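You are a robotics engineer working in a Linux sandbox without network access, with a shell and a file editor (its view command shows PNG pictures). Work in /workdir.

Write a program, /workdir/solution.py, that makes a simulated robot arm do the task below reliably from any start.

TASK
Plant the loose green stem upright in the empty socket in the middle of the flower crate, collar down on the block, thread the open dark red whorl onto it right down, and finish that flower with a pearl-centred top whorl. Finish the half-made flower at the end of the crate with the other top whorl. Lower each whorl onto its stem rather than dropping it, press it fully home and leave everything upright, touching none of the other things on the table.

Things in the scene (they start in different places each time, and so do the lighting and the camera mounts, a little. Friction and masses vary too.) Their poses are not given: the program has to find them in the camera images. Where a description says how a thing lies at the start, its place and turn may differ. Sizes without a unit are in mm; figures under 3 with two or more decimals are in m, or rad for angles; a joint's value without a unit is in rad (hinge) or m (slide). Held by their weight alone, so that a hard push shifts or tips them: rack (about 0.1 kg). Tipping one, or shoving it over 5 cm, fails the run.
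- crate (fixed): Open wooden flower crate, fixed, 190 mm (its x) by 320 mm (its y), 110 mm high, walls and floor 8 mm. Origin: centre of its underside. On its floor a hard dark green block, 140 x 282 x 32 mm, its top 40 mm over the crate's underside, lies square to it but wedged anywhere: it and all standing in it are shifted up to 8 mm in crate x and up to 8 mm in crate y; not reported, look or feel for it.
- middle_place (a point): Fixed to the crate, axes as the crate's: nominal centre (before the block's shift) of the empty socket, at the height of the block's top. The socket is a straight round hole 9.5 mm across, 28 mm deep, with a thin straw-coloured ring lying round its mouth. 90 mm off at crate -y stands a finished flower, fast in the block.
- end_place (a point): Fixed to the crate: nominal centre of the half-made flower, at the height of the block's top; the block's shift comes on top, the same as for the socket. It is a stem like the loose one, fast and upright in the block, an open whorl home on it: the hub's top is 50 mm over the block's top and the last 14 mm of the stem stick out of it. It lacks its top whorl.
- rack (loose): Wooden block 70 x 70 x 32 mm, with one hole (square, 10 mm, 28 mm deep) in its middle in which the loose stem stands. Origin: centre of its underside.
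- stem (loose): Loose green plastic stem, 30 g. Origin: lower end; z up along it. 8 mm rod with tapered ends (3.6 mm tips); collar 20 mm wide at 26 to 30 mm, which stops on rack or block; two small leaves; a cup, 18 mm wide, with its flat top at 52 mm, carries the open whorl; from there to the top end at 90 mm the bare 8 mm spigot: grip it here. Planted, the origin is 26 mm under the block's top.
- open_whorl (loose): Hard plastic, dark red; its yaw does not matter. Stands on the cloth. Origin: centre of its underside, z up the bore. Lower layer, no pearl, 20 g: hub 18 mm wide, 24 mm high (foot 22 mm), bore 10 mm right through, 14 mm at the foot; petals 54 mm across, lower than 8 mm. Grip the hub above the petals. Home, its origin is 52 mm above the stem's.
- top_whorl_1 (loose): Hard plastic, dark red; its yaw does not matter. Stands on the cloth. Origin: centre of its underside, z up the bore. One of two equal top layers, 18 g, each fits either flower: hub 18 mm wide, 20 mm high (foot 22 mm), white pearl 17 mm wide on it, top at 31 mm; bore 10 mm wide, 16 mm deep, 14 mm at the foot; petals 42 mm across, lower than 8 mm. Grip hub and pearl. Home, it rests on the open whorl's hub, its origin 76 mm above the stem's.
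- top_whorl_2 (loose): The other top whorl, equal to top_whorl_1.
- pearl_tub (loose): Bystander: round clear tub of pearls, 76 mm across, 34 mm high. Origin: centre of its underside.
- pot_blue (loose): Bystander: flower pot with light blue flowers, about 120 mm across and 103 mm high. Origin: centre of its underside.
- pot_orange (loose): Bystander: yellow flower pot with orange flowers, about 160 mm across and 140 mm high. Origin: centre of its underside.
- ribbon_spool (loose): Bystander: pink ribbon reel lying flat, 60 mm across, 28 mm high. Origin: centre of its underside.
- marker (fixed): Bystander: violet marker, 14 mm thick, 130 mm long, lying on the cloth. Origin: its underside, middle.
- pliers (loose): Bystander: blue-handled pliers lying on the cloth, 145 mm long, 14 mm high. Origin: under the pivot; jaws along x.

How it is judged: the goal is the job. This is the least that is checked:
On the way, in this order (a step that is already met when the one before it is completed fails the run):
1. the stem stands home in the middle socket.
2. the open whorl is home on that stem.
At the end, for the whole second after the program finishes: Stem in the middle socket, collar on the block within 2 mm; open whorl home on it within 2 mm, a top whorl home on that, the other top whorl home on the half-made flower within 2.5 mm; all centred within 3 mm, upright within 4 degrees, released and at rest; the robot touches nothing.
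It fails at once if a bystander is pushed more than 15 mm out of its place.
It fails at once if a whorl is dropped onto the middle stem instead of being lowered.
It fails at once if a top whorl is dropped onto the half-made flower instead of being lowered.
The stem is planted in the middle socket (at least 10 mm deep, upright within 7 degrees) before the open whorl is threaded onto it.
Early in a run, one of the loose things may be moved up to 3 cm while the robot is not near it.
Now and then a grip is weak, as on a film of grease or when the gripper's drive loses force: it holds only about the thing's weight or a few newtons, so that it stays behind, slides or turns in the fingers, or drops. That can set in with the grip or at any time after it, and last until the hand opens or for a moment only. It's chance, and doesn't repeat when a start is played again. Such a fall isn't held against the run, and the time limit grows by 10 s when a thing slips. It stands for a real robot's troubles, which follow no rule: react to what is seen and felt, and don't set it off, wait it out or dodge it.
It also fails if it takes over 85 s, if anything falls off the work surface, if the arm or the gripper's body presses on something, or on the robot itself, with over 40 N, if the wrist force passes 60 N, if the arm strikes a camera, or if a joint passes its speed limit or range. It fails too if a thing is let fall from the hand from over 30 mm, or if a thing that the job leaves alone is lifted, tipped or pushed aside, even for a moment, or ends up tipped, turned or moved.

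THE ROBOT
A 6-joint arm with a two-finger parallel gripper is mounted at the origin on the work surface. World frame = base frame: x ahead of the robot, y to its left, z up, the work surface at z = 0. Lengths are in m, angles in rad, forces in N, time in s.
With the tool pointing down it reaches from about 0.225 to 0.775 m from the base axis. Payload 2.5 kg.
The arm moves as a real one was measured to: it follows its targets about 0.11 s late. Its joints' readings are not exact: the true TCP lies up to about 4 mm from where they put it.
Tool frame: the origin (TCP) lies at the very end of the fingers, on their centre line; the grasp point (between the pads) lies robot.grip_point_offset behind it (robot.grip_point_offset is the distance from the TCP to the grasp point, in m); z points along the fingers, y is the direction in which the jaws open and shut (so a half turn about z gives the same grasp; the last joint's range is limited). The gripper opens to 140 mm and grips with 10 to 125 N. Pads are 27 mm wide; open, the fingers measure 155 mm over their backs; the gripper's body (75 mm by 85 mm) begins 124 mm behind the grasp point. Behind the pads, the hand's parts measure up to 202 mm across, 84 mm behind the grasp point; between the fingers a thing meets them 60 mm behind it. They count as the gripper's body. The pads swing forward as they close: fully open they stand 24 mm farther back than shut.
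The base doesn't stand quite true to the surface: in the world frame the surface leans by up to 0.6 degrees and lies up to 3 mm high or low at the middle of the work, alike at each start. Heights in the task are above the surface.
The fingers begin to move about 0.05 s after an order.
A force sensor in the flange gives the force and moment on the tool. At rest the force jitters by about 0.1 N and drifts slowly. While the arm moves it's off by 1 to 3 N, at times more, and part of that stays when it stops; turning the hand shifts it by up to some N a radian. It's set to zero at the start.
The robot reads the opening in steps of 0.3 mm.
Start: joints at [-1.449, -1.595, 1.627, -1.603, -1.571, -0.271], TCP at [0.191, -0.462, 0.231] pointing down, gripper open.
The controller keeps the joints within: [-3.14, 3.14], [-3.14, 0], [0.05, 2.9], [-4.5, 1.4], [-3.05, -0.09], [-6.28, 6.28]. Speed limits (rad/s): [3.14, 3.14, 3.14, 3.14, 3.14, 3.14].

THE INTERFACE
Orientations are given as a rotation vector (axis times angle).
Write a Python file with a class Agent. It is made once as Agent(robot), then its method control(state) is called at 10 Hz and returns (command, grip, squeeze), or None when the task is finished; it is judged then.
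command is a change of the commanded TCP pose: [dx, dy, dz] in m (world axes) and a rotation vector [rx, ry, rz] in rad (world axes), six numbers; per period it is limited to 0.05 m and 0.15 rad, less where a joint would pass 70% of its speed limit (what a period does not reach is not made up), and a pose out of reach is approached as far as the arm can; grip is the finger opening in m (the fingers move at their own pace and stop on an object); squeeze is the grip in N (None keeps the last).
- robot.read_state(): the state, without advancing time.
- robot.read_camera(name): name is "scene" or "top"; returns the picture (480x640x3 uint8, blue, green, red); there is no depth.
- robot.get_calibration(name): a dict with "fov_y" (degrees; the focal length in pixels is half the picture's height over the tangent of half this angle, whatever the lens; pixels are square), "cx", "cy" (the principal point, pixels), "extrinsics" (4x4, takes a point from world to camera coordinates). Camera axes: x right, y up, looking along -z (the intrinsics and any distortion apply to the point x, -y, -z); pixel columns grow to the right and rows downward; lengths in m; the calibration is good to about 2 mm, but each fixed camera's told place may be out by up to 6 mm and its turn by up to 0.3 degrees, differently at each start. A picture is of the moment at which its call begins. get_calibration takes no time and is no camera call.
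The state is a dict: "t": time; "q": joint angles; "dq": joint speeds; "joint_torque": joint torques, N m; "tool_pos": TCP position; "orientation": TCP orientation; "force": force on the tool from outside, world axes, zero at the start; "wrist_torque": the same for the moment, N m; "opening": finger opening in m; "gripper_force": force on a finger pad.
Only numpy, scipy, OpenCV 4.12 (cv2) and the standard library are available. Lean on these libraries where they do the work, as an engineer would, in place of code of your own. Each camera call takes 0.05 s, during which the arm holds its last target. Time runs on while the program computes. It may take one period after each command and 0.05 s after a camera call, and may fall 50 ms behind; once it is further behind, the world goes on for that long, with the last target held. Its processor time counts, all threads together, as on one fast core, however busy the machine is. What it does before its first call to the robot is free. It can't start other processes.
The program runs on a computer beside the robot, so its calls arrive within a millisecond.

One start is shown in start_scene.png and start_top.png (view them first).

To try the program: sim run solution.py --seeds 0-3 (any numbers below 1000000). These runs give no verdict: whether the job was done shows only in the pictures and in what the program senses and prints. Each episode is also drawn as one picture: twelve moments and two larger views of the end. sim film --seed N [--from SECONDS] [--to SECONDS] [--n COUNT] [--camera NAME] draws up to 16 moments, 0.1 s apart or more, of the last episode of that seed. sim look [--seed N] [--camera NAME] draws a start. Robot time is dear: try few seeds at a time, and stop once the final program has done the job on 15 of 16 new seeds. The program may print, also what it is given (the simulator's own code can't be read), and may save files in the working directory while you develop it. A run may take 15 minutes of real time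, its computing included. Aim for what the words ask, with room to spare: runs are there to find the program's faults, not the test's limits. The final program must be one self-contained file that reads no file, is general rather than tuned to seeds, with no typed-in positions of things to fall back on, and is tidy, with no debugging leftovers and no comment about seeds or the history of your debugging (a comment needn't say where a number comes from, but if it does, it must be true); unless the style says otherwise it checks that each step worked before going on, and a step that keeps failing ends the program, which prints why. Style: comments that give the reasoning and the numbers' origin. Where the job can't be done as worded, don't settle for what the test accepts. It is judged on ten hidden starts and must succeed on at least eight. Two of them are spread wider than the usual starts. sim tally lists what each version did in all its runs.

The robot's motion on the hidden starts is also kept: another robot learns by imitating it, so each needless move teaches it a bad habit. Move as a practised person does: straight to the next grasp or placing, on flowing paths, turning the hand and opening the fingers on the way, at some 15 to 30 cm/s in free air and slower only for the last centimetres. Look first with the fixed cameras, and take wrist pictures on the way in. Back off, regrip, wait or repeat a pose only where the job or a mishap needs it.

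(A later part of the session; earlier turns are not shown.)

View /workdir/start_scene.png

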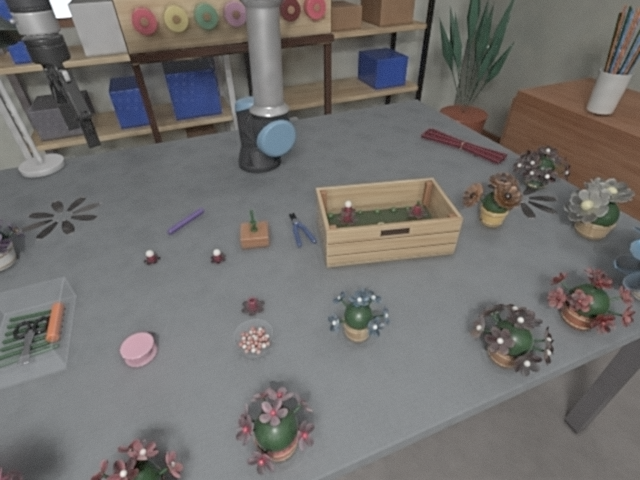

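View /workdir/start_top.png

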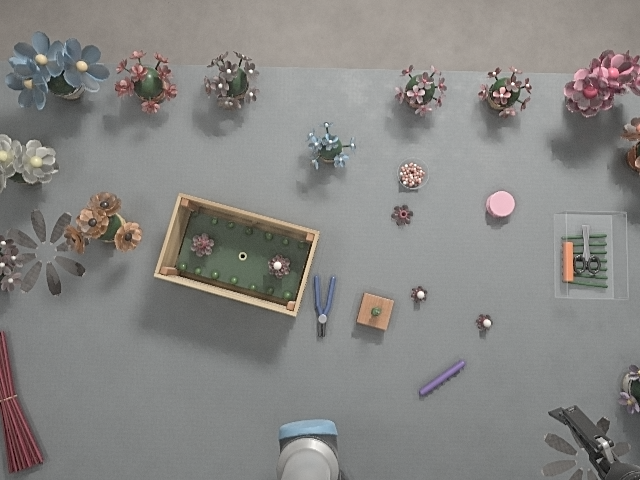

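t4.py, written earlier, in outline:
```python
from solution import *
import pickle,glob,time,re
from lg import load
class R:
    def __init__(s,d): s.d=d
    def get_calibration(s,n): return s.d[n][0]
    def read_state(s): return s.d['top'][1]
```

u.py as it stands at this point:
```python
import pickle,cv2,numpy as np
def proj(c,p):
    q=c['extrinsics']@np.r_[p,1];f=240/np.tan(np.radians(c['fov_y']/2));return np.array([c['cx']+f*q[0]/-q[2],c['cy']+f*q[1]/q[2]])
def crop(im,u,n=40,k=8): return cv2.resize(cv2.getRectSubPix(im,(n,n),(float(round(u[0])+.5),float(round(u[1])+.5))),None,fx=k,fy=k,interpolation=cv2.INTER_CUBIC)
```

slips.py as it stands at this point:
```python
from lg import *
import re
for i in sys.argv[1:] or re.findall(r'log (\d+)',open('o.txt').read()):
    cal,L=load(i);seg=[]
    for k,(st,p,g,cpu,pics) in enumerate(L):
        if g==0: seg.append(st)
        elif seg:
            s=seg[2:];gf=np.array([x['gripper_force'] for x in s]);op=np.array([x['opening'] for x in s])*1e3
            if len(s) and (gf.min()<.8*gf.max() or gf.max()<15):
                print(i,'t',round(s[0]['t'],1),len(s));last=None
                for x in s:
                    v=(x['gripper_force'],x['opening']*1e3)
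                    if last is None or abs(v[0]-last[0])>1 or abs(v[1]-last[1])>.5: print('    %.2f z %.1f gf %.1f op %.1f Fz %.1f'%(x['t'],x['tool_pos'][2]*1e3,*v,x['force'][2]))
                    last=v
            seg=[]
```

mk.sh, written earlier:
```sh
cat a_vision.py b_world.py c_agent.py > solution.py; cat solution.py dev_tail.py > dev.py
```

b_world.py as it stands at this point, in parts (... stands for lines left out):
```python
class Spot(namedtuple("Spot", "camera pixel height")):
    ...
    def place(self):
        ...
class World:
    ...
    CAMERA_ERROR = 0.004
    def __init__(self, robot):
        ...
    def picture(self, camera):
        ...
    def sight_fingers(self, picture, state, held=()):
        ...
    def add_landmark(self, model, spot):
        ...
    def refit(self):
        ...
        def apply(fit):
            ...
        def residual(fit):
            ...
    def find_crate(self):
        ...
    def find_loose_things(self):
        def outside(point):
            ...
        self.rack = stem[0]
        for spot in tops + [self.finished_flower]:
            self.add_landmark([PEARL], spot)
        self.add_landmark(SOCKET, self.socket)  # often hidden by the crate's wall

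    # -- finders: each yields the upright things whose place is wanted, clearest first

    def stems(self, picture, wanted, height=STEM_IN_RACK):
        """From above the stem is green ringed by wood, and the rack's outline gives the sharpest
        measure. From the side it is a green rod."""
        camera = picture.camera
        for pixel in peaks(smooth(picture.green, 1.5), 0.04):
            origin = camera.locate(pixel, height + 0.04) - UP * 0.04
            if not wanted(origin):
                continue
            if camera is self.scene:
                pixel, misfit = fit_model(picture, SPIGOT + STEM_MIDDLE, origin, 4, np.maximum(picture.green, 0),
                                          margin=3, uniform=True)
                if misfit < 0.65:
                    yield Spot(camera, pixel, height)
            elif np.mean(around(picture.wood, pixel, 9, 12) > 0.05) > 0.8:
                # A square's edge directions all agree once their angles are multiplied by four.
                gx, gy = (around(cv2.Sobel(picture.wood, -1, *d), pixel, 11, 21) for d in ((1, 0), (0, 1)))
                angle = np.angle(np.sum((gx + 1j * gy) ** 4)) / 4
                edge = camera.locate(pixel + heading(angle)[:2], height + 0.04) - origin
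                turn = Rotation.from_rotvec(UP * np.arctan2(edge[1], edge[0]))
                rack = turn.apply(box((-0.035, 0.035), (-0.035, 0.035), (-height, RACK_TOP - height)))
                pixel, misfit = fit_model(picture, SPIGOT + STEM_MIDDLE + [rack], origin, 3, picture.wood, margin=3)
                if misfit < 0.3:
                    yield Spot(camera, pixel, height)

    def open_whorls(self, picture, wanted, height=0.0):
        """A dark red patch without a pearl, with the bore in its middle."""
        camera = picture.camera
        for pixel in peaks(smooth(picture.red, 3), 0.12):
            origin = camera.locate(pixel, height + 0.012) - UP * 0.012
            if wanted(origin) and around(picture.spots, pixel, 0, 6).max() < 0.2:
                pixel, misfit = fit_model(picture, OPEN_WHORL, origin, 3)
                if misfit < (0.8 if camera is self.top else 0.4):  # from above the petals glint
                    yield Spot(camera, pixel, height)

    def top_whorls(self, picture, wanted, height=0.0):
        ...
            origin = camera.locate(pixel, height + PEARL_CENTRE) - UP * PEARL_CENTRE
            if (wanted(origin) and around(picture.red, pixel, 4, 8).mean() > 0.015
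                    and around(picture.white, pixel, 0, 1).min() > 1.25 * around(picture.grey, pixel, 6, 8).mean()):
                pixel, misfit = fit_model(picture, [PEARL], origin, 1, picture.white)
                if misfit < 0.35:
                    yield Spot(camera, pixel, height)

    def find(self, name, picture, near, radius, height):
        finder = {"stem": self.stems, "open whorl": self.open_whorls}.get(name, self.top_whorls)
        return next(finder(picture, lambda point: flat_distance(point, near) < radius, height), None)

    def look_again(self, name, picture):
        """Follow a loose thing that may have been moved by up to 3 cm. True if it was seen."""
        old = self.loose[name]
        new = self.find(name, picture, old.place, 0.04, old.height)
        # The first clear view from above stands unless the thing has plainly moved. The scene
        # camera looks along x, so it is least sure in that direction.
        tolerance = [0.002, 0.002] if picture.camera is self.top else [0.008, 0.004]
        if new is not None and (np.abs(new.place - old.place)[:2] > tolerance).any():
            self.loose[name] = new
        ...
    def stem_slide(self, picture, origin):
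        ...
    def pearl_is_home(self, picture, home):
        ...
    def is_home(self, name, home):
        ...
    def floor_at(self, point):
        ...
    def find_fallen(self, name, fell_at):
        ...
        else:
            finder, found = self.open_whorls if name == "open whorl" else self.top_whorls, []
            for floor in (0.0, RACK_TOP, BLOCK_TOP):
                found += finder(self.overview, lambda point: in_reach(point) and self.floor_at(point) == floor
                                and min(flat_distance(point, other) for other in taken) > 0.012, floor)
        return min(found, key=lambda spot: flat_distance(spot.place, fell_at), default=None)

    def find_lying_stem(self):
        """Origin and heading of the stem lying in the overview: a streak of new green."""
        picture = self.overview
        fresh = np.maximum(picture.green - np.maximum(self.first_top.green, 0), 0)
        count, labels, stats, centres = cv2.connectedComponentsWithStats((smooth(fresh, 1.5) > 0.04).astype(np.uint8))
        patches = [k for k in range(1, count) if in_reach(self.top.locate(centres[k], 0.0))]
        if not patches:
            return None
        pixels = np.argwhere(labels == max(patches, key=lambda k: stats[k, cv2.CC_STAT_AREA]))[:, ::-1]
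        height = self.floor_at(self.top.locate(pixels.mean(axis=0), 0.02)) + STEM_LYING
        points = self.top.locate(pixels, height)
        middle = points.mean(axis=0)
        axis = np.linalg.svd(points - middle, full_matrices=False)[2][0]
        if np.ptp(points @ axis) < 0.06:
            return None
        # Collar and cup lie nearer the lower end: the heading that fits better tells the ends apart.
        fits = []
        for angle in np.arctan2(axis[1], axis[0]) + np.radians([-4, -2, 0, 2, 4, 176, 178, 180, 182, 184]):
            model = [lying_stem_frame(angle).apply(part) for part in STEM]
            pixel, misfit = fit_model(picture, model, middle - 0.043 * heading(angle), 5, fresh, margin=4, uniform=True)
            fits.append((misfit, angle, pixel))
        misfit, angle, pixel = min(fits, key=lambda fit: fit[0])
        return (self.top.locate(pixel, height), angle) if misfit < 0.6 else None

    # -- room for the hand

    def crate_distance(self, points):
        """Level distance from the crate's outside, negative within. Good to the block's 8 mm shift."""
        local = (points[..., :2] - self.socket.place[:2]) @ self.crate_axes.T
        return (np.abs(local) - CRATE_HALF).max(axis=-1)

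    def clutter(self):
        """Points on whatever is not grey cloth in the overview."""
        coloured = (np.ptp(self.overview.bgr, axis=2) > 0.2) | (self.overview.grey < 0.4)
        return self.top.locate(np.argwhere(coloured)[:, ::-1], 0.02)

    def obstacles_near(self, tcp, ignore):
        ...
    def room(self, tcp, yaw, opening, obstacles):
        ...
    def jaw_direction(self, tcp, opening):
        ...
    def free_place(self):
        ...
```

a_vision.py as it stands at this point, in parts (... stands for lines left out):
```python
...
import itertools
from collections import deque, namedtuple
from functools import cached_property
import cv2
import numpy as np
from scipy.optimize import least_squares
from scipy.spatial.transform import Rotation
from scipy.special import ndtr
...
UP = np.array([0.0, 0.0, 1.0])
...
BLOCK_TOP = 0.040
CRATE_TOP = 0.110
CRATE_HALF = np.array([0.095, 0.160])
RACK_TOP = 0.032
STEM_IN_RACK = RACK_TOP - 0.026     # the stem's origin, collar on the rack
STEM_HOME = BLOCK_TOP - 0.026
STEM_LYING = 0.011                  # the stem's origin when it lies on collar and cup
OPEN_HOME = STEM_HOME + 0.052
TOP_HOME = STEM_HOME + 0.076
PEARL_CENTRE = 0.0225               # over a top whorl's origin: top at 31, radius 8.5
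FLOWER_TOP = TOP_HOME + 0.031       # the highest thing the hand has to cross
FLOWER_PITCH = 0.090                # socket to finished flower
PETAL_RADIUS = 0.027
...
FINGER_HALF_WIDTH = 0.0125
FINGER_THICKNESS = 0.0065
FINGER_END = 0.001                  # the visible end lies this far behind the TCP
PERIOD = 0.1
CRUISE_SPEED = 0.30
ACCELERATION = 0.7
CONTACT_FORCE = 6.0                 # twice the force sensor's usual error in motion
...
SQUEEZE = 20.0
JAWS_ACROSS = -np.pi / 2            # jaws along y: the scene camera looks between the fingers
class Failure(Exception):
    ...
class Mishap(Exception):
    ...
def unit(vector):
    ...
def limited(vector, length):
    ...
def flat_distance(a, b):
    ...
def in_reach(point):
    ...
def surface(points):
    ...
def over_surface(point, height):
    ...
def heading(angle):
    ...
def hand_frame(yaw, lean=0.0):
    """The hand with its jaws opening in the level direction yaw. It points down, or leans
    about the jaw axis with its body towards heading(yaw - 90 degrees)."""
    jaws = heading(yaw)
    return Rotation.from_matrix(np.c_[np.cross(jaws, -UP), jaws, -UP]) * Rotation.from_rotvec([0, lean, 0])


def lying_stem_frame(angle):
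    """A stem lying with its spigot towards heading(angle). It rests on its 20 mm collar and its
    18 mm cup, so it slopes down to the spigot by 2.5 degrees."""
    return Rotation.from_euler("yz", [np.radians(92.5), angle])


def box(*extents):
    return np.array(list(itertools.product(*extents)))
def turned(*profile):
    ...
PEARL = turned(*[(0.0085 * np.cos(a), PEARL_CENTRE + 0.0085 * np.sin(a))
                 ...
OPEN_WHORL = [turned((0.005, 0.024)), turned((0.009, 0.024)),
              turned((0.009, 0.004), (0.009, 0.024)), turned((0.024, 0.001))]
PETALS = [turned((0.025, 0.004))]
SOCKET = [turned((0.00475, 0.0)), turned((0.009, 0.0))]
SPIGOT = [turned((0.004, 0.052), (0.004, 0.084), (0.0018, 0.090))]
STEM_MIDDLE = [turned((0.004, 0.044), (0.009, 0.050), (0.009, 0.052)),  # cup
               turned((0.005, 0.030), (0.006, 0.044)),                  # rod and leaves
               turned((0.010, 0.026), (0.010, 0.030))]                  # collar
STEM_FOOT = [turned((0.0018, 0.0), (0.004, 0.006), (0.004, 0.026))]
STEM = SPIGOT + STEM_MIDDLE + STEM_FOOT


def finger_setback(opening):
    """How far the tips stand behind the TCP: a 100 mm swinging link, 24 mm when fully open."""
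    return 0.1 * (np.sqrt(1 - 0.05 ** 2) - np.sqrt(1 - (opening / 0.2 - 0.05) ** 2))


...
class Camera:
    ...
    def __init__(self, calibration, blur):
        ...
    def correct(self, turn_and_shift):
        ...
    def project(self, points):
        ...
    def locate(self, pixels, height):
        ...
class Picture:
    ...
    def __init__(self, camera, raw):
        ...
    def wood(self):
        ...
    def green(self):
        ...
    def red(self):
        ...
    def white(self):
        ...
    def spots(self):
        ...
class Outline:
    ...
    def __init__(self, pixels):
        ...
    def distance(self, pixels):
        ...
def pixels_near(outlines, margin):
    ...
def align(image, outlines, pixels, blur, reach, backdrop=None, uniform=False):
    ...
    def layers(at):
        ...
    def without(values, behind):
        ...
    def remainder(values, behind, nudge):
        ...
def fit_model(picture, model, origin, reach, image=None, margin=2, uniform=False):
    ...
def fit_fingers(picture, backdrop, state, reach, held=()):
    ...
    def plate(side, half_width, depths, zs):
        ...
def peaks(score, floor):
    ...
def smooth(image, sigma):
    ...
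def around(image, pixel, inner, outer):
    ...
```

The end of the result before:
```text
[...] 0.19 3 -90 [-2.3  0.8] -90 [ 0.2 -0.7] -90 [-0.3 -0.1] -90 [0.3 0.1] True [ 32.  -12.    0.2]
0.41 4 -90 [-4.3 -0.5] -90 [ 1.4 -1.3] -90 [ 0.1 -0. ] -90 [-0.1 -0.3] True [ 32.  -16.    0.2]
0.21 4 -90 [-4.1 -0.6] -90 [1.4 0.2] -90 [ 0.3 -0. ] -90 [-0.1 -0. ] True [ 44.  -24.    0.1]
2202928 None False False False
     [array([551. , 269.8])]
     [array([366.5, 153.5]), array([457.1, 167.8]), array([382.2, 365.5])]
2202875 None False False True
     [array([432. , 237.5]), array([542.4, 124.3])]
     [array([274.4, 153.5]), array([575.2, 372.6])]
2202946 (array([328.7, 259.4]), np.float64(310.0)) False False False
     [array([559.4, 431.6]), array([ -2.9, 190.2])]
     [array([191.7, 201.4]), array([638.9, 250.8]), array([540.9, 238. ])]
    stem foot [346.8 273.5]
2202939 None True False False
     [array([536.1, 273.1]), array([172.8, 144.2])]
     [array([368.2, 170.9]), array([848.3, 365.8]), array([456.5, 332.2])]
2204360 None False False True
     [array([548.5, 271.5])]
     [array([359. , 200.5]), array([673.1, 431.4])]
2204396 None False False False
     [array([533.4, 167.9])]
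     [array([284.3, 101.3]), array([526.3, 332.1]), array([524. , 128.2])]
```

```bash
cd /workdir; cat > t7.py <<'E'
from t4 import *
from u import crop
T=[]
for i,u in (('2202928',(338,236)),('2202946',(344,247)),('2204396',(261,206))):
    cal,L=load(i);P=[p for l in L for p in l[4]]
    w=World(R({p[0]:(cal[p[0]],p[1],p[2]) for p in P[:2]}));p=Picture(w.top,P[-2][2]);f=w.first_top
    g=lambda x:cv2.cvtColor(np.clip(x*255,0,255).astype('u1'),8)
    T.append(np.hstack([crop(x,u,60,5) for x in(P[-2][2],g(p.green*3),g((p.green-np.maximum(f.green,0))*5),g((p.g-np.maximum(p.r,p.b))*4),g(np.linalg.norm(p.bgr-f.bgr,axis=2)*2))]))
cv2.imwrite('m.png',np.vstack(T))
E
python3 t7.py
```

View /workdir/m.png

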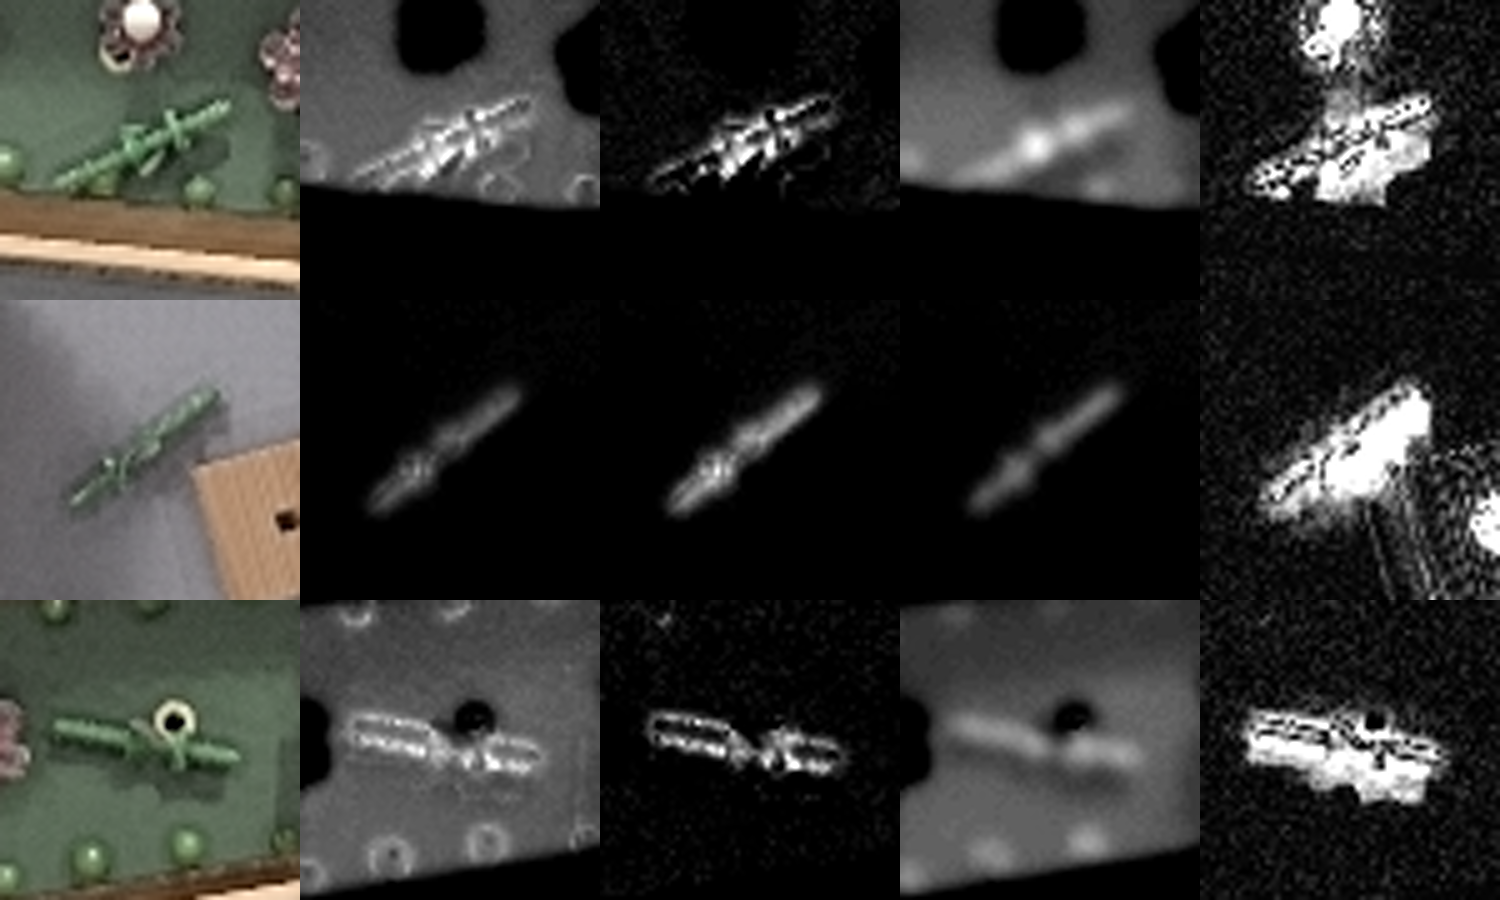

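```bash
cd /workdir; python3 - <<'E'
s=open('b_world.py').read()
a=s.index('    def find_lying_stem');b=s.index('    # -- room for')
s=s[:a]+'''    def find_lying_stem(self):
        """Origin and heading of the stem lying in the overview: a streak of new green."""
        now, first = self.overview, self.first_top
        fresh = now.green * now.level - np.maximum(first.green * first.level, 0)
        streaks = cv2.morphologyEx((smooth(fresh, 1) > 0.025).astype(np.uint8), cv2.MORPH_CLOSE, np.ones((9, 9)))
        count, labels, stats, centres = cv2.connectedComponentsWithStats(streaks)  # closed over the dull leaves
        patches = [k for k in range(1, count) if in_reach(self.top.locate(centres[k], 0.0))]
        if not patches:
            return None
        rows, cols = np.nonzero(labels == max(patches, key=lambda k: stats[k, cv2.CC_STAT_AREA]))
        pixels = np.c_[cols, rows]
        floor = self.floor_at(self.top.locate(pixels.mean(axis=0), 0.02))
        points = self.top.locate(pixels, floor + 0.009)
        axis = np.linalg.svd(points - points.mean(axis=0), full_matrices=False)[2][0]
        along = (points - points.mean(axis=0)) @ axis
        if not 0.070 < np.ptp(along) < 0.110:
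            return None
        middle = points.mean(axis=0) + axis * (along.min() + along.max()) / 2

        # The collar stands out sideways 17 mm from the middle; the spigot is bare there.
        def roughness(end):
            at = end * np.arange(0.011, 0.024, 0.001)[:, None, None] * axis
            at = at + np.array([-0.008, -0.006, 0.006, 0.008])[:, None] * np.cross(UP, axis)
            change = cv2.remap(now.grey - first.grey, self.top.project(middle + at).astype(np.float32), None,
                               cv2.INTER_LINEAR)
            return np.abs(np.diff(change, axis=0)).sum()

        axis = axis * min((1, -1), key=roughness)
        return over_surface(middle - 0.045 * axis, floor + STEM_LYING), np.arctan2(axis[1], axis[0])

'''+s[b:]
a=s.index('    def stems(');b=s.index('    def open_whorls')
s=s[:a]+'''    def stems(self, picture, wanted, height=STEM_IN_RACK):
        """Green ringed by wood, from above. The rack's outline gives the sharpest measure."""
        for pixel in peaks(smooth(picture.green, 1.5), 0.04):
            origin = self.top.locate(pixel, height + 0.04) - UP * 0.04
            if not wanted(origin) or np.mean(around(picture.wood, pixel, 9, 12) > 0.05) < 0.8:
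                continue
            # A square's edge directions all agree once their angles are multiplied by four.
            gx, gy = (around(cv2.Sobel(picture.wood, -1, *d), pixel, 11, 21) for d in ((1, 0), (0, 1)))
            angle = np.angle(np.sum((gx + 1j * gy) ** 4)) / 4
            edge = self.top.locate(pixel + heading(angle)[:2], height + 0.04) - origin
            turn = Rotation.from_rotvec(UP * np.arctan2(edge[1], edge[0]))
            rack = turn.apply(box((-0.035, 0.035), (-0.035, 0.035), (-height, RACK_TOP - height)))
            pixel, misfit = fit_model(picture, SPIGOT + STEM_MIDDLE + [rack], origin, 3, picture.wood, margin=3)
            if misfit < 0.3:
                yield Spot(self.top, pixel, height)

'''+s[b:]
s=s.replace('''    def find(self, name, picture, near, radius, height):
''','''    def find(self, name, picture, near, radius, height):
        """The named thing standing at this height within radius of near, or None."""
        if name == "stem" and picture.camera is self.scene:  # from the side it is a green rod
            pixel, misfit = fit_model(picture, SPIGOT + STEM_MIDDLE, near, 14, np.maximum(picture.green, 0.02),
                                      margin=5, uniform=True)
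            spot = Spot(self.scene, pixel, height)
            return spot if misfit < 0.65 and flat_distance(spot.place, near) < radius else None
''')
s=s.replace('''                pixel, misfit = fit_model(picture, OPEN_WHORL, origin, 3)
                if misfit < (0.8 if camera is self.top else 0.4):  # from above the petals glint
''','''                pixel, misfit = fit_model(picture, OPEN_WHORL, origin, 3)
                if camera is self.top:  # from above the petals glint, but the bore shows clearly
                    pixel, misfit = fit_model(picture, OPEN_WHORL[:2], camera.locate(pixel, height), 1, margin=0.3)
                if misfit < 0.45:
''')
open('b_world.py','w').write(s)
s=open('a_vision.py').read()
a=s.index('\n\ndef lying_stem_frame');b=s.index('\n\ndef box(')
s=s[:a]+s[b:]
s=s.replace("STEM = SPIGOT + STEM_MIDDLE + STEM_FOOT\n","")
open('a_vision.py','w').write(s)
E
sh mk.sh; python3 t4.py
```

```text
0.4 3 -90 [-1.4  0.2] -90 [0.6 0.3] -90 [ 0.4 -0. ] -90 [-0.5 -0. ] True [ 56. -10.   0.]
0.25 4 -90 [-2.1 -0.5] -90 [ 0.2 -0.3] -90 [0.5 0.2] -90 [-0.2 -0.2] True [ 38.  -16.    0.1]
0.2 3 -90 [-2.8  1. ] -90 [2.2 0.3] -90 [ 0.3 -0.2] -90 [-0.1  0.2] True [ 56.  -34.    0.1]
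0.23 4 -90 [-2.2 -0.2] -110 [0.5 0.4] -90 [ 0.5 -0.1] -90 [-0.3 -0. ] True [ 38.  -12.    0.1]
0.19 3 -90 [-4.8 -0. ] -90 [0.3 0.4] -90 [-0.3 -0. ] -90 [-0.  -0.1] True [ 54.  -34.    0.1]
0.18 3 -90 [-1.   0.7] -90 [-0.7  0.1] -90 [ 0.8 -0.1] -90 [-0.3 -0.1] True [ 32.  -16.    0.2]
0.21 3 -90 [-1.1 -0.2] -90 [ 1.4 -0.8] -90 [0.3 0.1] -90 [-0.2 -0.1] True [ 34.  -18.    0.2]
0.24 4 -90 [-2.  -0.3] -90 [-0.9 -1.5] -90 [ 0.5 -0.2] -90 [0. 0.] True [ 34.  -16.    0.2]
0.19 3 -90 [-1.3 -0. ] -90 [ 2.4 -0.4] -90 [-0.5 -0. ] -90 [0.5 0.2] True [ 34.  -10.    0.2]
0.19 4 -90 [-3.2  0.7] -90 [ 1.7 -0.2] -90 [-0.  -0.1] -90 [-0.  -0.1] True [ 34.  -18.    0.2]
0.21 4 -90 [-4.9 -0.2] -90 [ 1.2 -1. ] -90 [ 0.4 -0. ] -90 [-0.5 -0.2] True [ 32.  -16.    0.2]
0.24 4 -90 [-1.7  0. ] -90 [ 1.9 -1. ] -90 [ 0.3 -0.1] -90 [-0.1 -0.1] True [ 46.  -22.    0.1]
0.21 4 -90 [-1.5 -0.9] -90 [ 0.8 -1.1] -90 [-0.1  0.1] -90 [ 0.1 -0.3] True [ 34.  -16.    0.2]
0.2 4 -90 [-0.5  1.5] -90 [ 2.5 -0.8] -30 [0.1 0.3] -90 [ 0.1 -0.4] True [ 32.  -12.    0.2]
0.24 4 -90 [-2.8  0.3] -90 [0.3 0.4] -90 [0.3 0.1] -90 [-0.2 -0.1] True [ 32.  -12.    0.2]
S/1799219191216.pkl the stem and the three whorls were not all found
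0.22 3 -90 [-4.5 -2.3] -90 [ 0.7 -0.5] -90 [0.3 0. ] -90 [-0.4 -0.2] True [ 34.  -16.    0.2]
0.19 3 -90 [0.  0.5] -120 [ 0.3 -1.1] -90 [-0.  -0.4] -90 [0.1 0.3] True [ 48.  -26.    0.1]
0.2 4 -90 [-3.5 -0.1] -90 [1.3 0.7] -90 [-0.4  0. ] -90 [ 0.5 -0.3] True [ 34.  -16.    0.2]
0.2 4 -90 [-0.3 -0.3] -130 [ 0.8 -0.9] -90 [0.3 0.1] -90 [-0.  -0.1] True [ 32.  -10.    0.2]
0.2 3 -90 [-1.3 -0.1] -100 [ 0.2 -0.7] -90 [0.7 0.2] -90 [-0.3 -0.2] True [ 56.  -30.    0.1]
0.19 3 -90 [-1.8  0.8] -90 [-0.1 -1. ] -90 [-0.3 -0.1] -90 [0.3 0.1] True [ 32.  -12.    0.2]
0.25 4 -90 [-3.9 -0.5] -90 [ 0.9 -1.7] -90 [ 0.1 -0. ] -90 [-0.1 -0.3] True [ 32.  -16.    0.2]
0.22 4 -90 [-3.9 -0.6] -90 [0.9 0.1] -90 [ 0.3 -0. ] -90 [-0.1 -0. ] True [ 44.  -24.    0.1]
2202928 (array([355., 227.]), np.float64(114.0)) False False False
     [array([547.1, 269.2])]
     [array([366.5, 153.5]), array([457.1, 167.8]), array([382.2, 365.5])]
    stem foot [412.6 192.5]
2202875 None False False True
     [array([432.3, 237.3])]
     [array([274.4, 153.5]), array([575.2, 372.6])]
2202946 (array([329.2, 258.9]), np.float64(-49.0)) False False False
     [array([559. , 431.1])]
     [array([191.7, 201.4]), array([638.9, 250.8]), array([540.9, 238. ])]
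    stem foot [348.1 272.2]
2202939 None True False False
     [array([536.1, 272.9])]
     [array([368.2, 170.9]), array([848.3, 365.8]), array([456.5, 332.2])]
2204360 None False False True
     [array([548.4, 271.1])]
     [array([359. , 200.5]), array([673.1, 431.4])]
2204396 (array([280.5, 207.4]), np.float64(79.0)) False False False
     []
     [array([284.3, 101.3]), array([526.3, 332.1]), array([524. , 128.2])]
    stem foot [226.3 143.4]
```

```bash
cd /workdir; cat > t8.py <<'E'
from t4 import *
from u import crop
T=[]
for f in sorted(glob.glob('S/*')):
    d=pickle.load(open(f,'rb'));c=Camera(d['top'][0],.55);p=Picture(c,d['top'][2])
    u=[u for u in peaks(smooth(p.red,3),.12) if in_reach(c.locate(u,0)) and c.locate(u,0)[1]<-.05][0]
    o=c.locate(u,.012)-UP*.012
    v,m=fit_model(p,OPEN_WHORL,o,3);v2,m2=fit_model(p,OPEN_WHORL[:2],c.locate(v,0),1,margin=.3)
    v3,m3=fit_model(p,OPEN_WHORL[:2],o,3,p.r,margin=.3)
    print(f,v-c.project(o),round(m,2),v2-v,round(m2,2),v3-v2,round(m3,2))
    t=crop(d['top'][2],u,32,7);cv2.circle(t,tuple(((c.project(c.locate(v,0)+UP*.024)-u-.5+16)*7).astype(int)),2,(0,255,0),-1);T.append(t)
cv2.imwrite('m.png',np.vstack([np.hstack(T[i:i+6]) for i in range(0,24,6)]))
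E
python3 t8.py
```

View /workdir/m.png

```text
S/1799219138695.pkl [-0.4  0.8] 0.43 [-0.  -0.2] 0.21 [-0.1  0. ] 0.18
S/1799219138852.pkl [ 0.1 -0.1] 0.53 [-0.  -0.1] 0.21 [-0.  0.] 0.24
S/1799219138929.pkl [-0.1  0.2] 0.48 [-0.  -0.3] 0.13 [-0. -0.] 0.13
S/1799219139353.pkl [-0.6 -0.4] 0.57 [ 0.1 -0.1] 0.16 [-0.1  0. ] 0.18
S/1799219152689.pkl [-0.3 -0.2] 0.51 [ 0.1 -0.1] 0.12 [-0.  0.] 0.12
S/1799219152814.pkl [ 0.9 -0.3] 0.59 [ 0.  -0.3] 0.15 [-0.   0.1] 0.21
S/1799219153041.pkl [-0. -0.] 0.62 [-0.1 -0.3] 0.16 [-0.  0.] 0.2
S/1799219153911.pkl [-0.1 -0.3] 0.6 [-0.1 -0.1] 0.16 [ 0. -0.] 0.18
S/1799219168473.pkl [ 1.  -0.1] 0.46 [-0.1 -0.1] 0.16 [-0. -0.] 0.17
S/1799219169735.pkl [ 0.4 -0.4] 0.6 [-0.1 -0.1] 0.17 [-0. -0.] 0.18
S/1799219169860.pkl [ 0.6 -0.7] 0.63 [ 0.  -0.1] 0.23 [-0. -0.] 0.28
S/1799219172853.pkl [0.  0.1] 0.57 [-0.  -0.2] 0.15 [-0.  0.] 0.18
S/1799219184018.pkl [ 0.1 -0.3] 0.61 [-0.  -0.2] 0.23 [-0.  0.] 0.26
S/1799219186082.pkl [ 0.2 -0.7] 0.55 [-0.1 -0.1] 0.13 [-0.  -0.1] 0.21
S/1799219187519.pkl [0.2 0.3] 0.52 [ 0.  -0.2] 0.22 [-0. -0.] 0.25
S/1799219191216.pkl [0.8 2.5] 0.71 [-0.1  0. ] 0.79 [-0.2 -2.9] 0.36
S/1799219199660.pkl [ 0.3 -0.8] 0.72 [-0.1 -0.1] 0.31 [-0.1 -0. ] 0.44
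S/1799219202808.pkl [ 0.1 -0.2] 0.59 [-0.  -0.1] 0.2 [-0.  0.] 0.23
S/1799219204618.pkl [0.7 0.2] 0.48 [-0.  -0.2] 0.14 [-0.1 -0. ] 0.12
S/1799219206810.pkl [ 1.2 -0.3] 0.54 [-0.1 -0.3] 0.18 [-0. -0.] 0.22
S/1799219213770.pkl [-0.5  1.1] 0.46 [ 0.  -0.1] 0.11 [0. 0.] 0.13
S/1799219219058.pkl [-0.1  0.2] 0.54 [-0.1 -0.1] 0.13 [-0. -0.] 0.17
S/1799219220519.pkl [-0.3  0.2] 0.65 [-0.2 -0.2] 0.25 [0.  0.1] 0.26
S/1799219221774.pkl [ 0.9 -0.2] 0.53 [-0.  -0.2] 0.16 [0. 0.] 0.19
```

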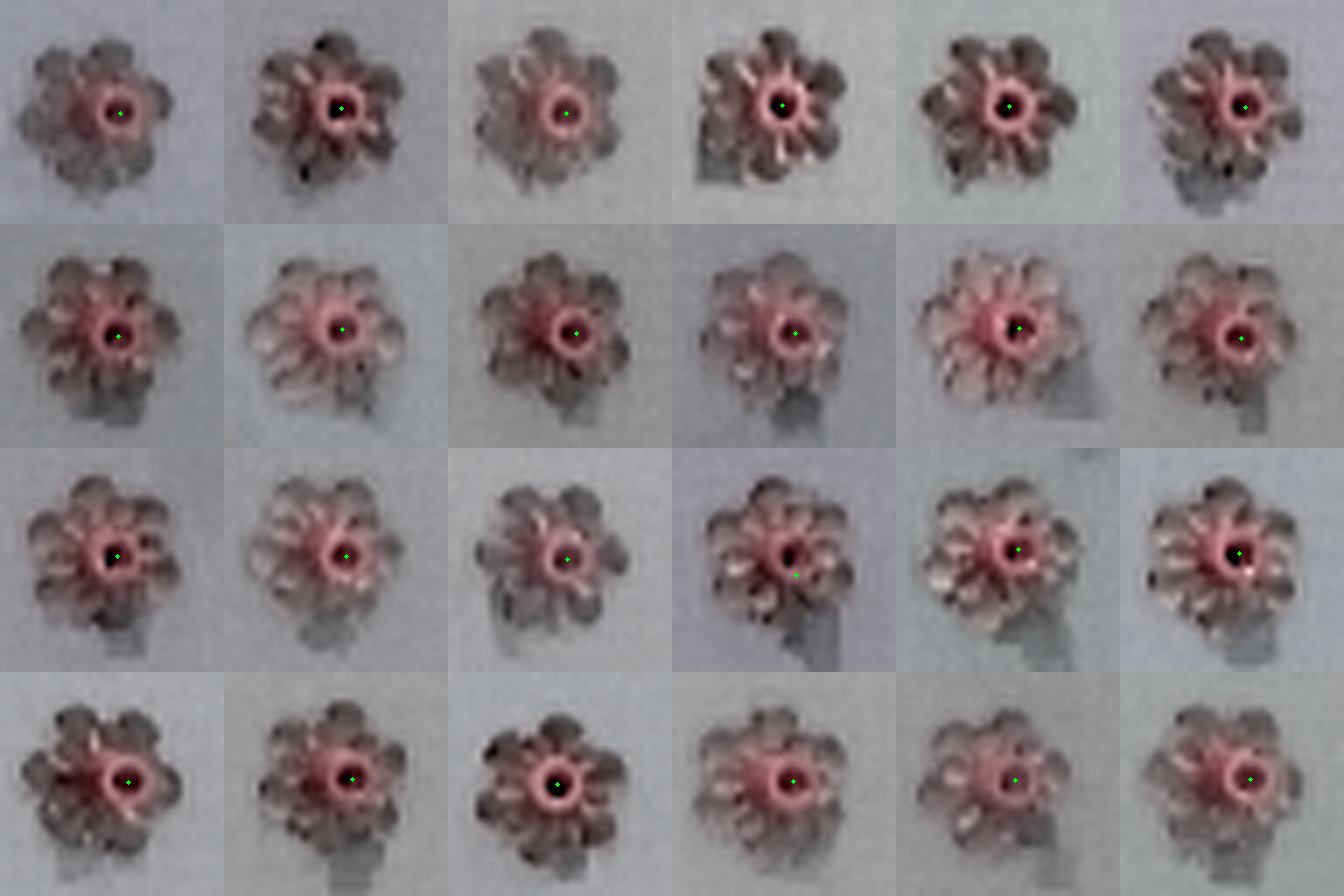

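```bash
cd /workdir; python3 - <<'E'
s=open('b_world.py').read()
s=s.replace('''                pixel, misfit = fit_model(picture, OPEN_WHORL, origin, 3)
                if camera is self.top:  # from above the petals glint, but the bore shows clearly
                    pixel, misfit = fit_model(picture, OPEN_WHORL[:2], camera.locate(pixel, height), 1, margin=0.3)
                if misfit < 0.45:
''','''                # From above the petals glint, but the bore in the hub's top shows clearly.
                model, margin, limit = (OPEN_WHORL[:2], 0.3, 0.55) if camera is self.top else (OPEN_WHORL, 2, 0.4)
                pixel, misfit = fit_model(picture, model, origin, 3, margin=margin)
                if misfit < limit:
''')
open('b_world.py','w').write(s)
E
sh mk.sh; python3 t4.py | cut -c1-70; cat > t9.py <<'E'
from t4 import *
d=pickle.load(open(sorted(glob.glob('S/*'))[0],'rb'))
for i in list(range(12))+list(range(36,40)):
    e={c:(d[c][0],d[c][1],cv2.imread(f'L/{c}_{i}.png')) for c in d}
    try: World(R(e))
    except Failure as x: print(i,x)
E
python3 t9.py; time sim run dev.py --seeds 36-43 | tee o.txt; python3 slips.py
```

```text
0.19 3 -90 [-1.4  0.2] -90 [ 0.7 -0. ] -90 [ 0.4 -0. ] -90 [-0.5 -0. ]
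0.37 4 -90 [-2.1 -0.5] -90 [ 0.2 -0.2] -90 [0.5 0.2] -90 [-0.2 -0.2] T
0.36 3 -90 [-2.8  1. ] -90 [2.2 0.3] -90 [ 0.3 -0.2] -90 [-0.1  0.2] T
0.33 4 -90 [-2.2 -0.2] -110 [0.6 0.3] -90 [ 0.5 -0.1] -90 [-0.3 -0. ] 
0.35 3 -90 [-4.8 -0. ] -90 [0.3 0.4] -90 [-0.3 -0. ] -90 [-0.  -0.1] T
0.25 3 -90 [-1.   0.7] -90 [-0.6  0.2] -90 [ 0.8 -0.1] -90 [-0.3 -0.1]
0.18 3 -90 [-1.1 -0.2] -90 [ 1.4 -0.8] -90 [0.3 0.1] -90 [-0.2 -0.1] T
0.21 4 -90 [-2.  -0.3] -90 [-0.9 -1.4] -90 [ 0.5 -0.2] -90 [0. 0.] Tru
0.17 3 -90 [-1.3 -0. ] -90 [ 2.4 -0.3] -90 [-0.5 -0. ] -90 [0.5 0.2] T
0.18 4 -90 [-3.2  0.7] -90 [ 1.7 -0.3] -90 [-0.  -0.1] -90 [-0.  -0.1]
0.24 4 -90 [-4.9 -0.2] -90 [ 1.2 -1.1] -90 [ 0.4 -0. ] -90 [-0.5 -0.2]
0.35 4 -90 [-1.7  0. ] -90 [ 1.9 -1. ] -90 [ 0.3 -0.1] -90 [-0.1 -0.1]
0.35 4 -90 [-1.5 -0.9] -90 [ 0.8 -1.1] -90 [-0.1  0.1] -90 [ 0.1 -0.3]
0.44 4 -90 [-0.5  1.5] -90 [ 2.3 -0.8] -30 [0.1 0.3] -90 [ 0.1 -0.4] T
0.19 4 -90 [-2.8  0.3] -90 [0.3 0.4] -90 [0.3 0.1] -90 [-0.2 -0.1] Tru
0.17 3 -90 [-3.6  0.2] -90 [ 1.2 -1.7] -90 [ 0.1 -0.2] -90 [-0.3  0.1]
0.18 3 -90 [-4.5 -2.3] -90 [ 0.7 -0.7] -90 [0.3 0. ] -90 [-0.4 -0.2] T
0.2 3 -90 [0.  0.5] -120 [ 0.3 -1.1] -90 [-0.  -0.4] -90 [0.1 0.3] Tru
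0.2 4 -90 [-3.5 -0.1] -90 [1.2 0.5] -90 [-0.4  0. ] -90 [ 0.5 -0.3] Tr
0.19 4 -90 [-0.3 -0.3] -130 [ 0.7 -0.9] -90 [0.3 0.1] -90 [-0.  -0.1] 
0.18 3 -90 [-1.3 -0.1] -100 [ 0.3 -0.7] -90 [0.7 0.2] -90 [-0.3 -0.2] 
0.22 3 -90 [-1.8  0.8] -90 [-0.1 -1.1] -90 [-0.3 -0.1] -90 [0.3 0.1] T
0.24 4 -90 [-3.9 -0.5] -90 [ 1.1 -1.7] -90 [ 0.1 -0. ] -90 [-0.1 -0.3]
0.25 4 -90 [-3.9 -0.6] -90 [1.  0.1] -90 [ 0.3 -0. ] -90 [-0.1 -0. ] T
2202928 (array([355., 227.]), np.float64(114.0)) False False False
     [array([547.5, 269.4])]
     [array([366.5, 153.5]), array([457.1, 167.8]), array([382.2, 365.
    stem foot [412.6 192.5]
2202875 None False False True
     [array([432.2, 237.2]), array([546.7, 125.7])]
     [array([274.4, 153.5]), array([575.2, 372.6])]
2202946 (array([329.2, 258.9]), np.float64(-49.0)) False False False
     [array([559.2, 431.1]), array([ 10.6, 195.5])]
     [array([191.7, 201.4]), array([638.9, 250.8]), array([540.9, 238.
    stem foot [348.1 272.2]
2202939 None True False False
     [array([536.1, 273. ])]
     [array([368.2, 170.9]), array([848.3, 365.8]), array([456.5, 332.
2204360 None False False True
     [array([548.8, 271.3]), array([157.2, 161.1]), array([159.3, 236.
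     [array([359. , 200.5]), array([673.1, 431.4])]
2204396 (array([280.5, 207.4]), np.float64(79.0)) False False False
     [array([762.3, 129.8])]
     [array([284.3, 101.3]), array([526.3, 332.1]), array([524. , 128.
    stem foot [226.3 143.4]
seed 36: ran (28.6 s, 0.1 s of it while the program computed)
  peaks (forces smoothed over 0.04 s; joint_speed as a share of its limit): {'wrist_N': 14.62, 'joint_speed': 0.56}
  printed:
    log 2211788
      press 7.2 [-0.   0.2  0.2] [-2.3 -0.4  7.2] slide 0.0 yaw -90
      press 13.2 [ 0.1  0.  -0.2] [-1.4  0.5 13.8] slide 0.0 yaw -30
      press 19.6 [-0.3 -0.2 -0.2] [-1.8 -0.9 12.2] slide 0.0 yaw -90
      moved top whorl 2 top [-16.2  19.6   0. ]
      press 26.4 [ 1.2 -0.8  0.2] [-0.6 -0.8  7. ] slide 0.0 yaw -90
    n 17 4 end 27.2
seed 37: ran (31.91 s, 0.16 s of it while the program computed)
  peaks (forces smoothed over 0.04 s; joint_speed as a share of its limit): {'wrist_N': 15.59, 'joint_speed': 0.25}
  printed:
    log 2211776
      press 7.9 [ 0.  -0.2 -0.3] [-3.1 -1.7 13.7] slide 0.0 yaw -90
      press 15.2 [ 0.  -0.  -0.3] [-1.7 -0.3 12.2] slide 0.0 yaw -90
      press 22.5 [ 0.   0.  -0.3] [-0.9  0.3 11.1] slide 0.0 yaw -90
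      moved top whorl 2 top [-12.9  -9.3   0.1]
      press 29.8 [ 1.4 -0.2 -0.3] [-2.5 -0.9 10.9] slide 0.0 yaw -60
    n 23 4 end 30.6
seed 38: ran (31.65 s, 0.25 s of it while the program computed)
  peaks (forces smoothed over 0.04 s; joint_speed as a share of its limit): {'wrist_N': 13.89, 'joint_speed': 0.2}
  printed:
    log 2211756
      press 8.0 [-0.1  0.4 -0.1] [-2.9  1.2 12.1] slide 0.0 yaw -90
      moved open whorl top [24.2 -9.8 -0.1]
      press 15.5 [ 0.1  0.  -0.2] [-1.2  0.4 10.9] slide 0.0 yaw -100
      press 22.0 [ 0.   0.  -0.3] [-0.8 -0.3  9. ] slide 0.0 yaw -90
      press 29.5 [ 0.6  0.4 -0.3] [-2.5  0.5 10.6] slide 0.0 yaw -90
    n 23 4 end 30.3
seed 39: ran (32.24 s, 0.14 s of it while the program computed)
  peaks (forces smoothed over 0.04 s; joint_speed as a share of its limit): {'wrist_N': 12.85, 'joint_speed': 0.21}
  printed:
    log 2211764
      press 7.6 [-0.2  0.1 -0. ] [-2.8  0.5  6.1] slide 0.0 yaw -90
      press 15.8 [0.  0.  0.3] [-1.4  0.6  6.3] slide 0.0 yaw -90
      press 22.0 [-0.  -0.1 -0.3] [-1.3 -0.5 10.2] slide 0.0 yaw -90
      moved top whorl 2 top [19.4 -1.2 -0.1]
    25.2 s, top whorl 2: the grip went weak
      press 30.1 [-0.   0.  -0.3] [-3.7 -0.5 12.2] slide 0.0 yaw -90
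    n 24 4 end 30.9
seed 40: ran (30.1 s, 0.1 s of it while the program computed)
  peaks (forces smoothed over 0.04 s; joint_speed as a share of its limit): {'wrist_N': 16.2, 'joint_speed': 0.21}
  printed:
    log 2213259
      press 7.8 [-0.1 -1.1 -0.5] [-2.6 -1.2 11. ] slide 0.0 yaw -90
      press 15.1 [ 0.  -0.1 -0.4] [-0.7 -1.7 11.3] slide 0.0 yaw -90
      press 22.4 [-0.  -0.  -0.3] [-0.7 -1.6 10. ] slide 0.0 yaw -90
      moved top whorl 2 top [-22.2   9.9   0.1]
      press 27.9 [ 0.2 -0.5  7.2] [-2.9 -2.7 16.7] slide 0.0 yaw -90
    Stopped: the last look does not show both pearls home
    n 26 3 end 28.8
seed 41: ran (31.21 s, 0.21 s of it while the program computed)
  peaks (forces smoothed over 0.04 s; joint_speed as a share of its limit): {'wrist_N': 12.9, 'joint_speed': 0.22}
  printed:
    log 2213367
      press 7.7 [0.1 0.1 0.1] [-1.4 -0.5  6.2] slide 0.0 yaw -90
      press 15.4 [ 0.   0.  -0.1] [-2.3 -0.2 12.5] slide 0.0 yaw -90
      moved top whorl 1 scene [26.6  0.1 -0.1]
    18.1 s, top whorl 1: the grip went weak
      press 22.6 [ 0.  -0.  -0.4] [-0.7 -0.7  7.8] slide 0.0 yaw -90
      press 29.1 [ 0.3 -0.2 -0.2] [-2.1 -0.1 11.7] slide 0.0 yaw -90
    n 20 4 end 29.9
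seed 42: ran (32.03 s, 0.18 s of it while the program computed)
  peaks (forces smoothed over 0.04 s; joint_speed as a share of its limit): {'wrist_N': 15.15, 'joint_speed': 0.21}
  printed:
    log 2213396
      press 7.8 [ 0.   0.  -0.2] [-3.5 -0.1 12.9] slide 0.0 yaw -90
      press 16.0 [0.  0.  0.2] [-1.  -0.5  6.4] slide 0.0 yaw -90
      press 23.0 [ 0.1 -0.1 -0.3] [-0.1 -1.6 10.2] slide 0.0 yaw -90
      moved top whorl 2 top [-26.9   8.4   0.1]
      press 29.9 [ 0.3  0.3 -0.3] [-2.7  0.2 12. ] slide 0.0 yaw -90
    n 23 4 end 30.7
seed 43: ran (34.68 s, 0.17 s of it while the program computed)
  peaks (forces smoothed over 0.04 s; joint_speed as a share of its limit): {'wrist_N': 13.03, 'joint_speed': 0.43}
  printed:
    log 2213638
    4.2 s, stem: the grip went weak
      press 9.7 [-0.2 -0.6 -0.4] [-3.2 -1.2 11.4] slide 0.0 yaw -90
      moved open whorl top [ -1.5 -19.6   0.1]
      press 17.4 [ 0.1 -0.2 -0.3] [-1.8 -1.2  9.9] slide 0.0 yaw -10
      press 24.8 [ 0.   0.  -3.4] [-0.8 -0.1  8.7] slide 0.0 yaw -90
      press 32.5 [ 0.6 -0.9 -0.3] [-1.9 -0.4 10.8] slide 0.0 yaw -90
    n 27 4 end 33.3
seed 36 drawn, picture: /workdir/pics/film_51_36.png
seed 37 drawn, picture: /workdir/pics/film_51_37.png
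seed 38 drawn, picture: /workdir/pics/film_51_38.png
seed 39 drawn, picture: /workdir/pics/film_51_39.png
seed 40 drawn, picture: /workdir/pics/film_51_40.png
seed 41 drawn, picture: /workdir/pics/film_51_41.png
seed 42 drawn, picture: /workdir/pics/film_51_42.png
seed 43 drawn, picture: /workdir/pics/film_51_43.png
8 run
2213638 t 20.7 41
    20.73 z 13.8 gf 19.8 op 15.9 Fz 2.2
    21.23 z 67.2 gf 16.4 op 16.3 Fz 0.3

real	7m43.212s
user	0m0.068s
sys	0m0.025s
```

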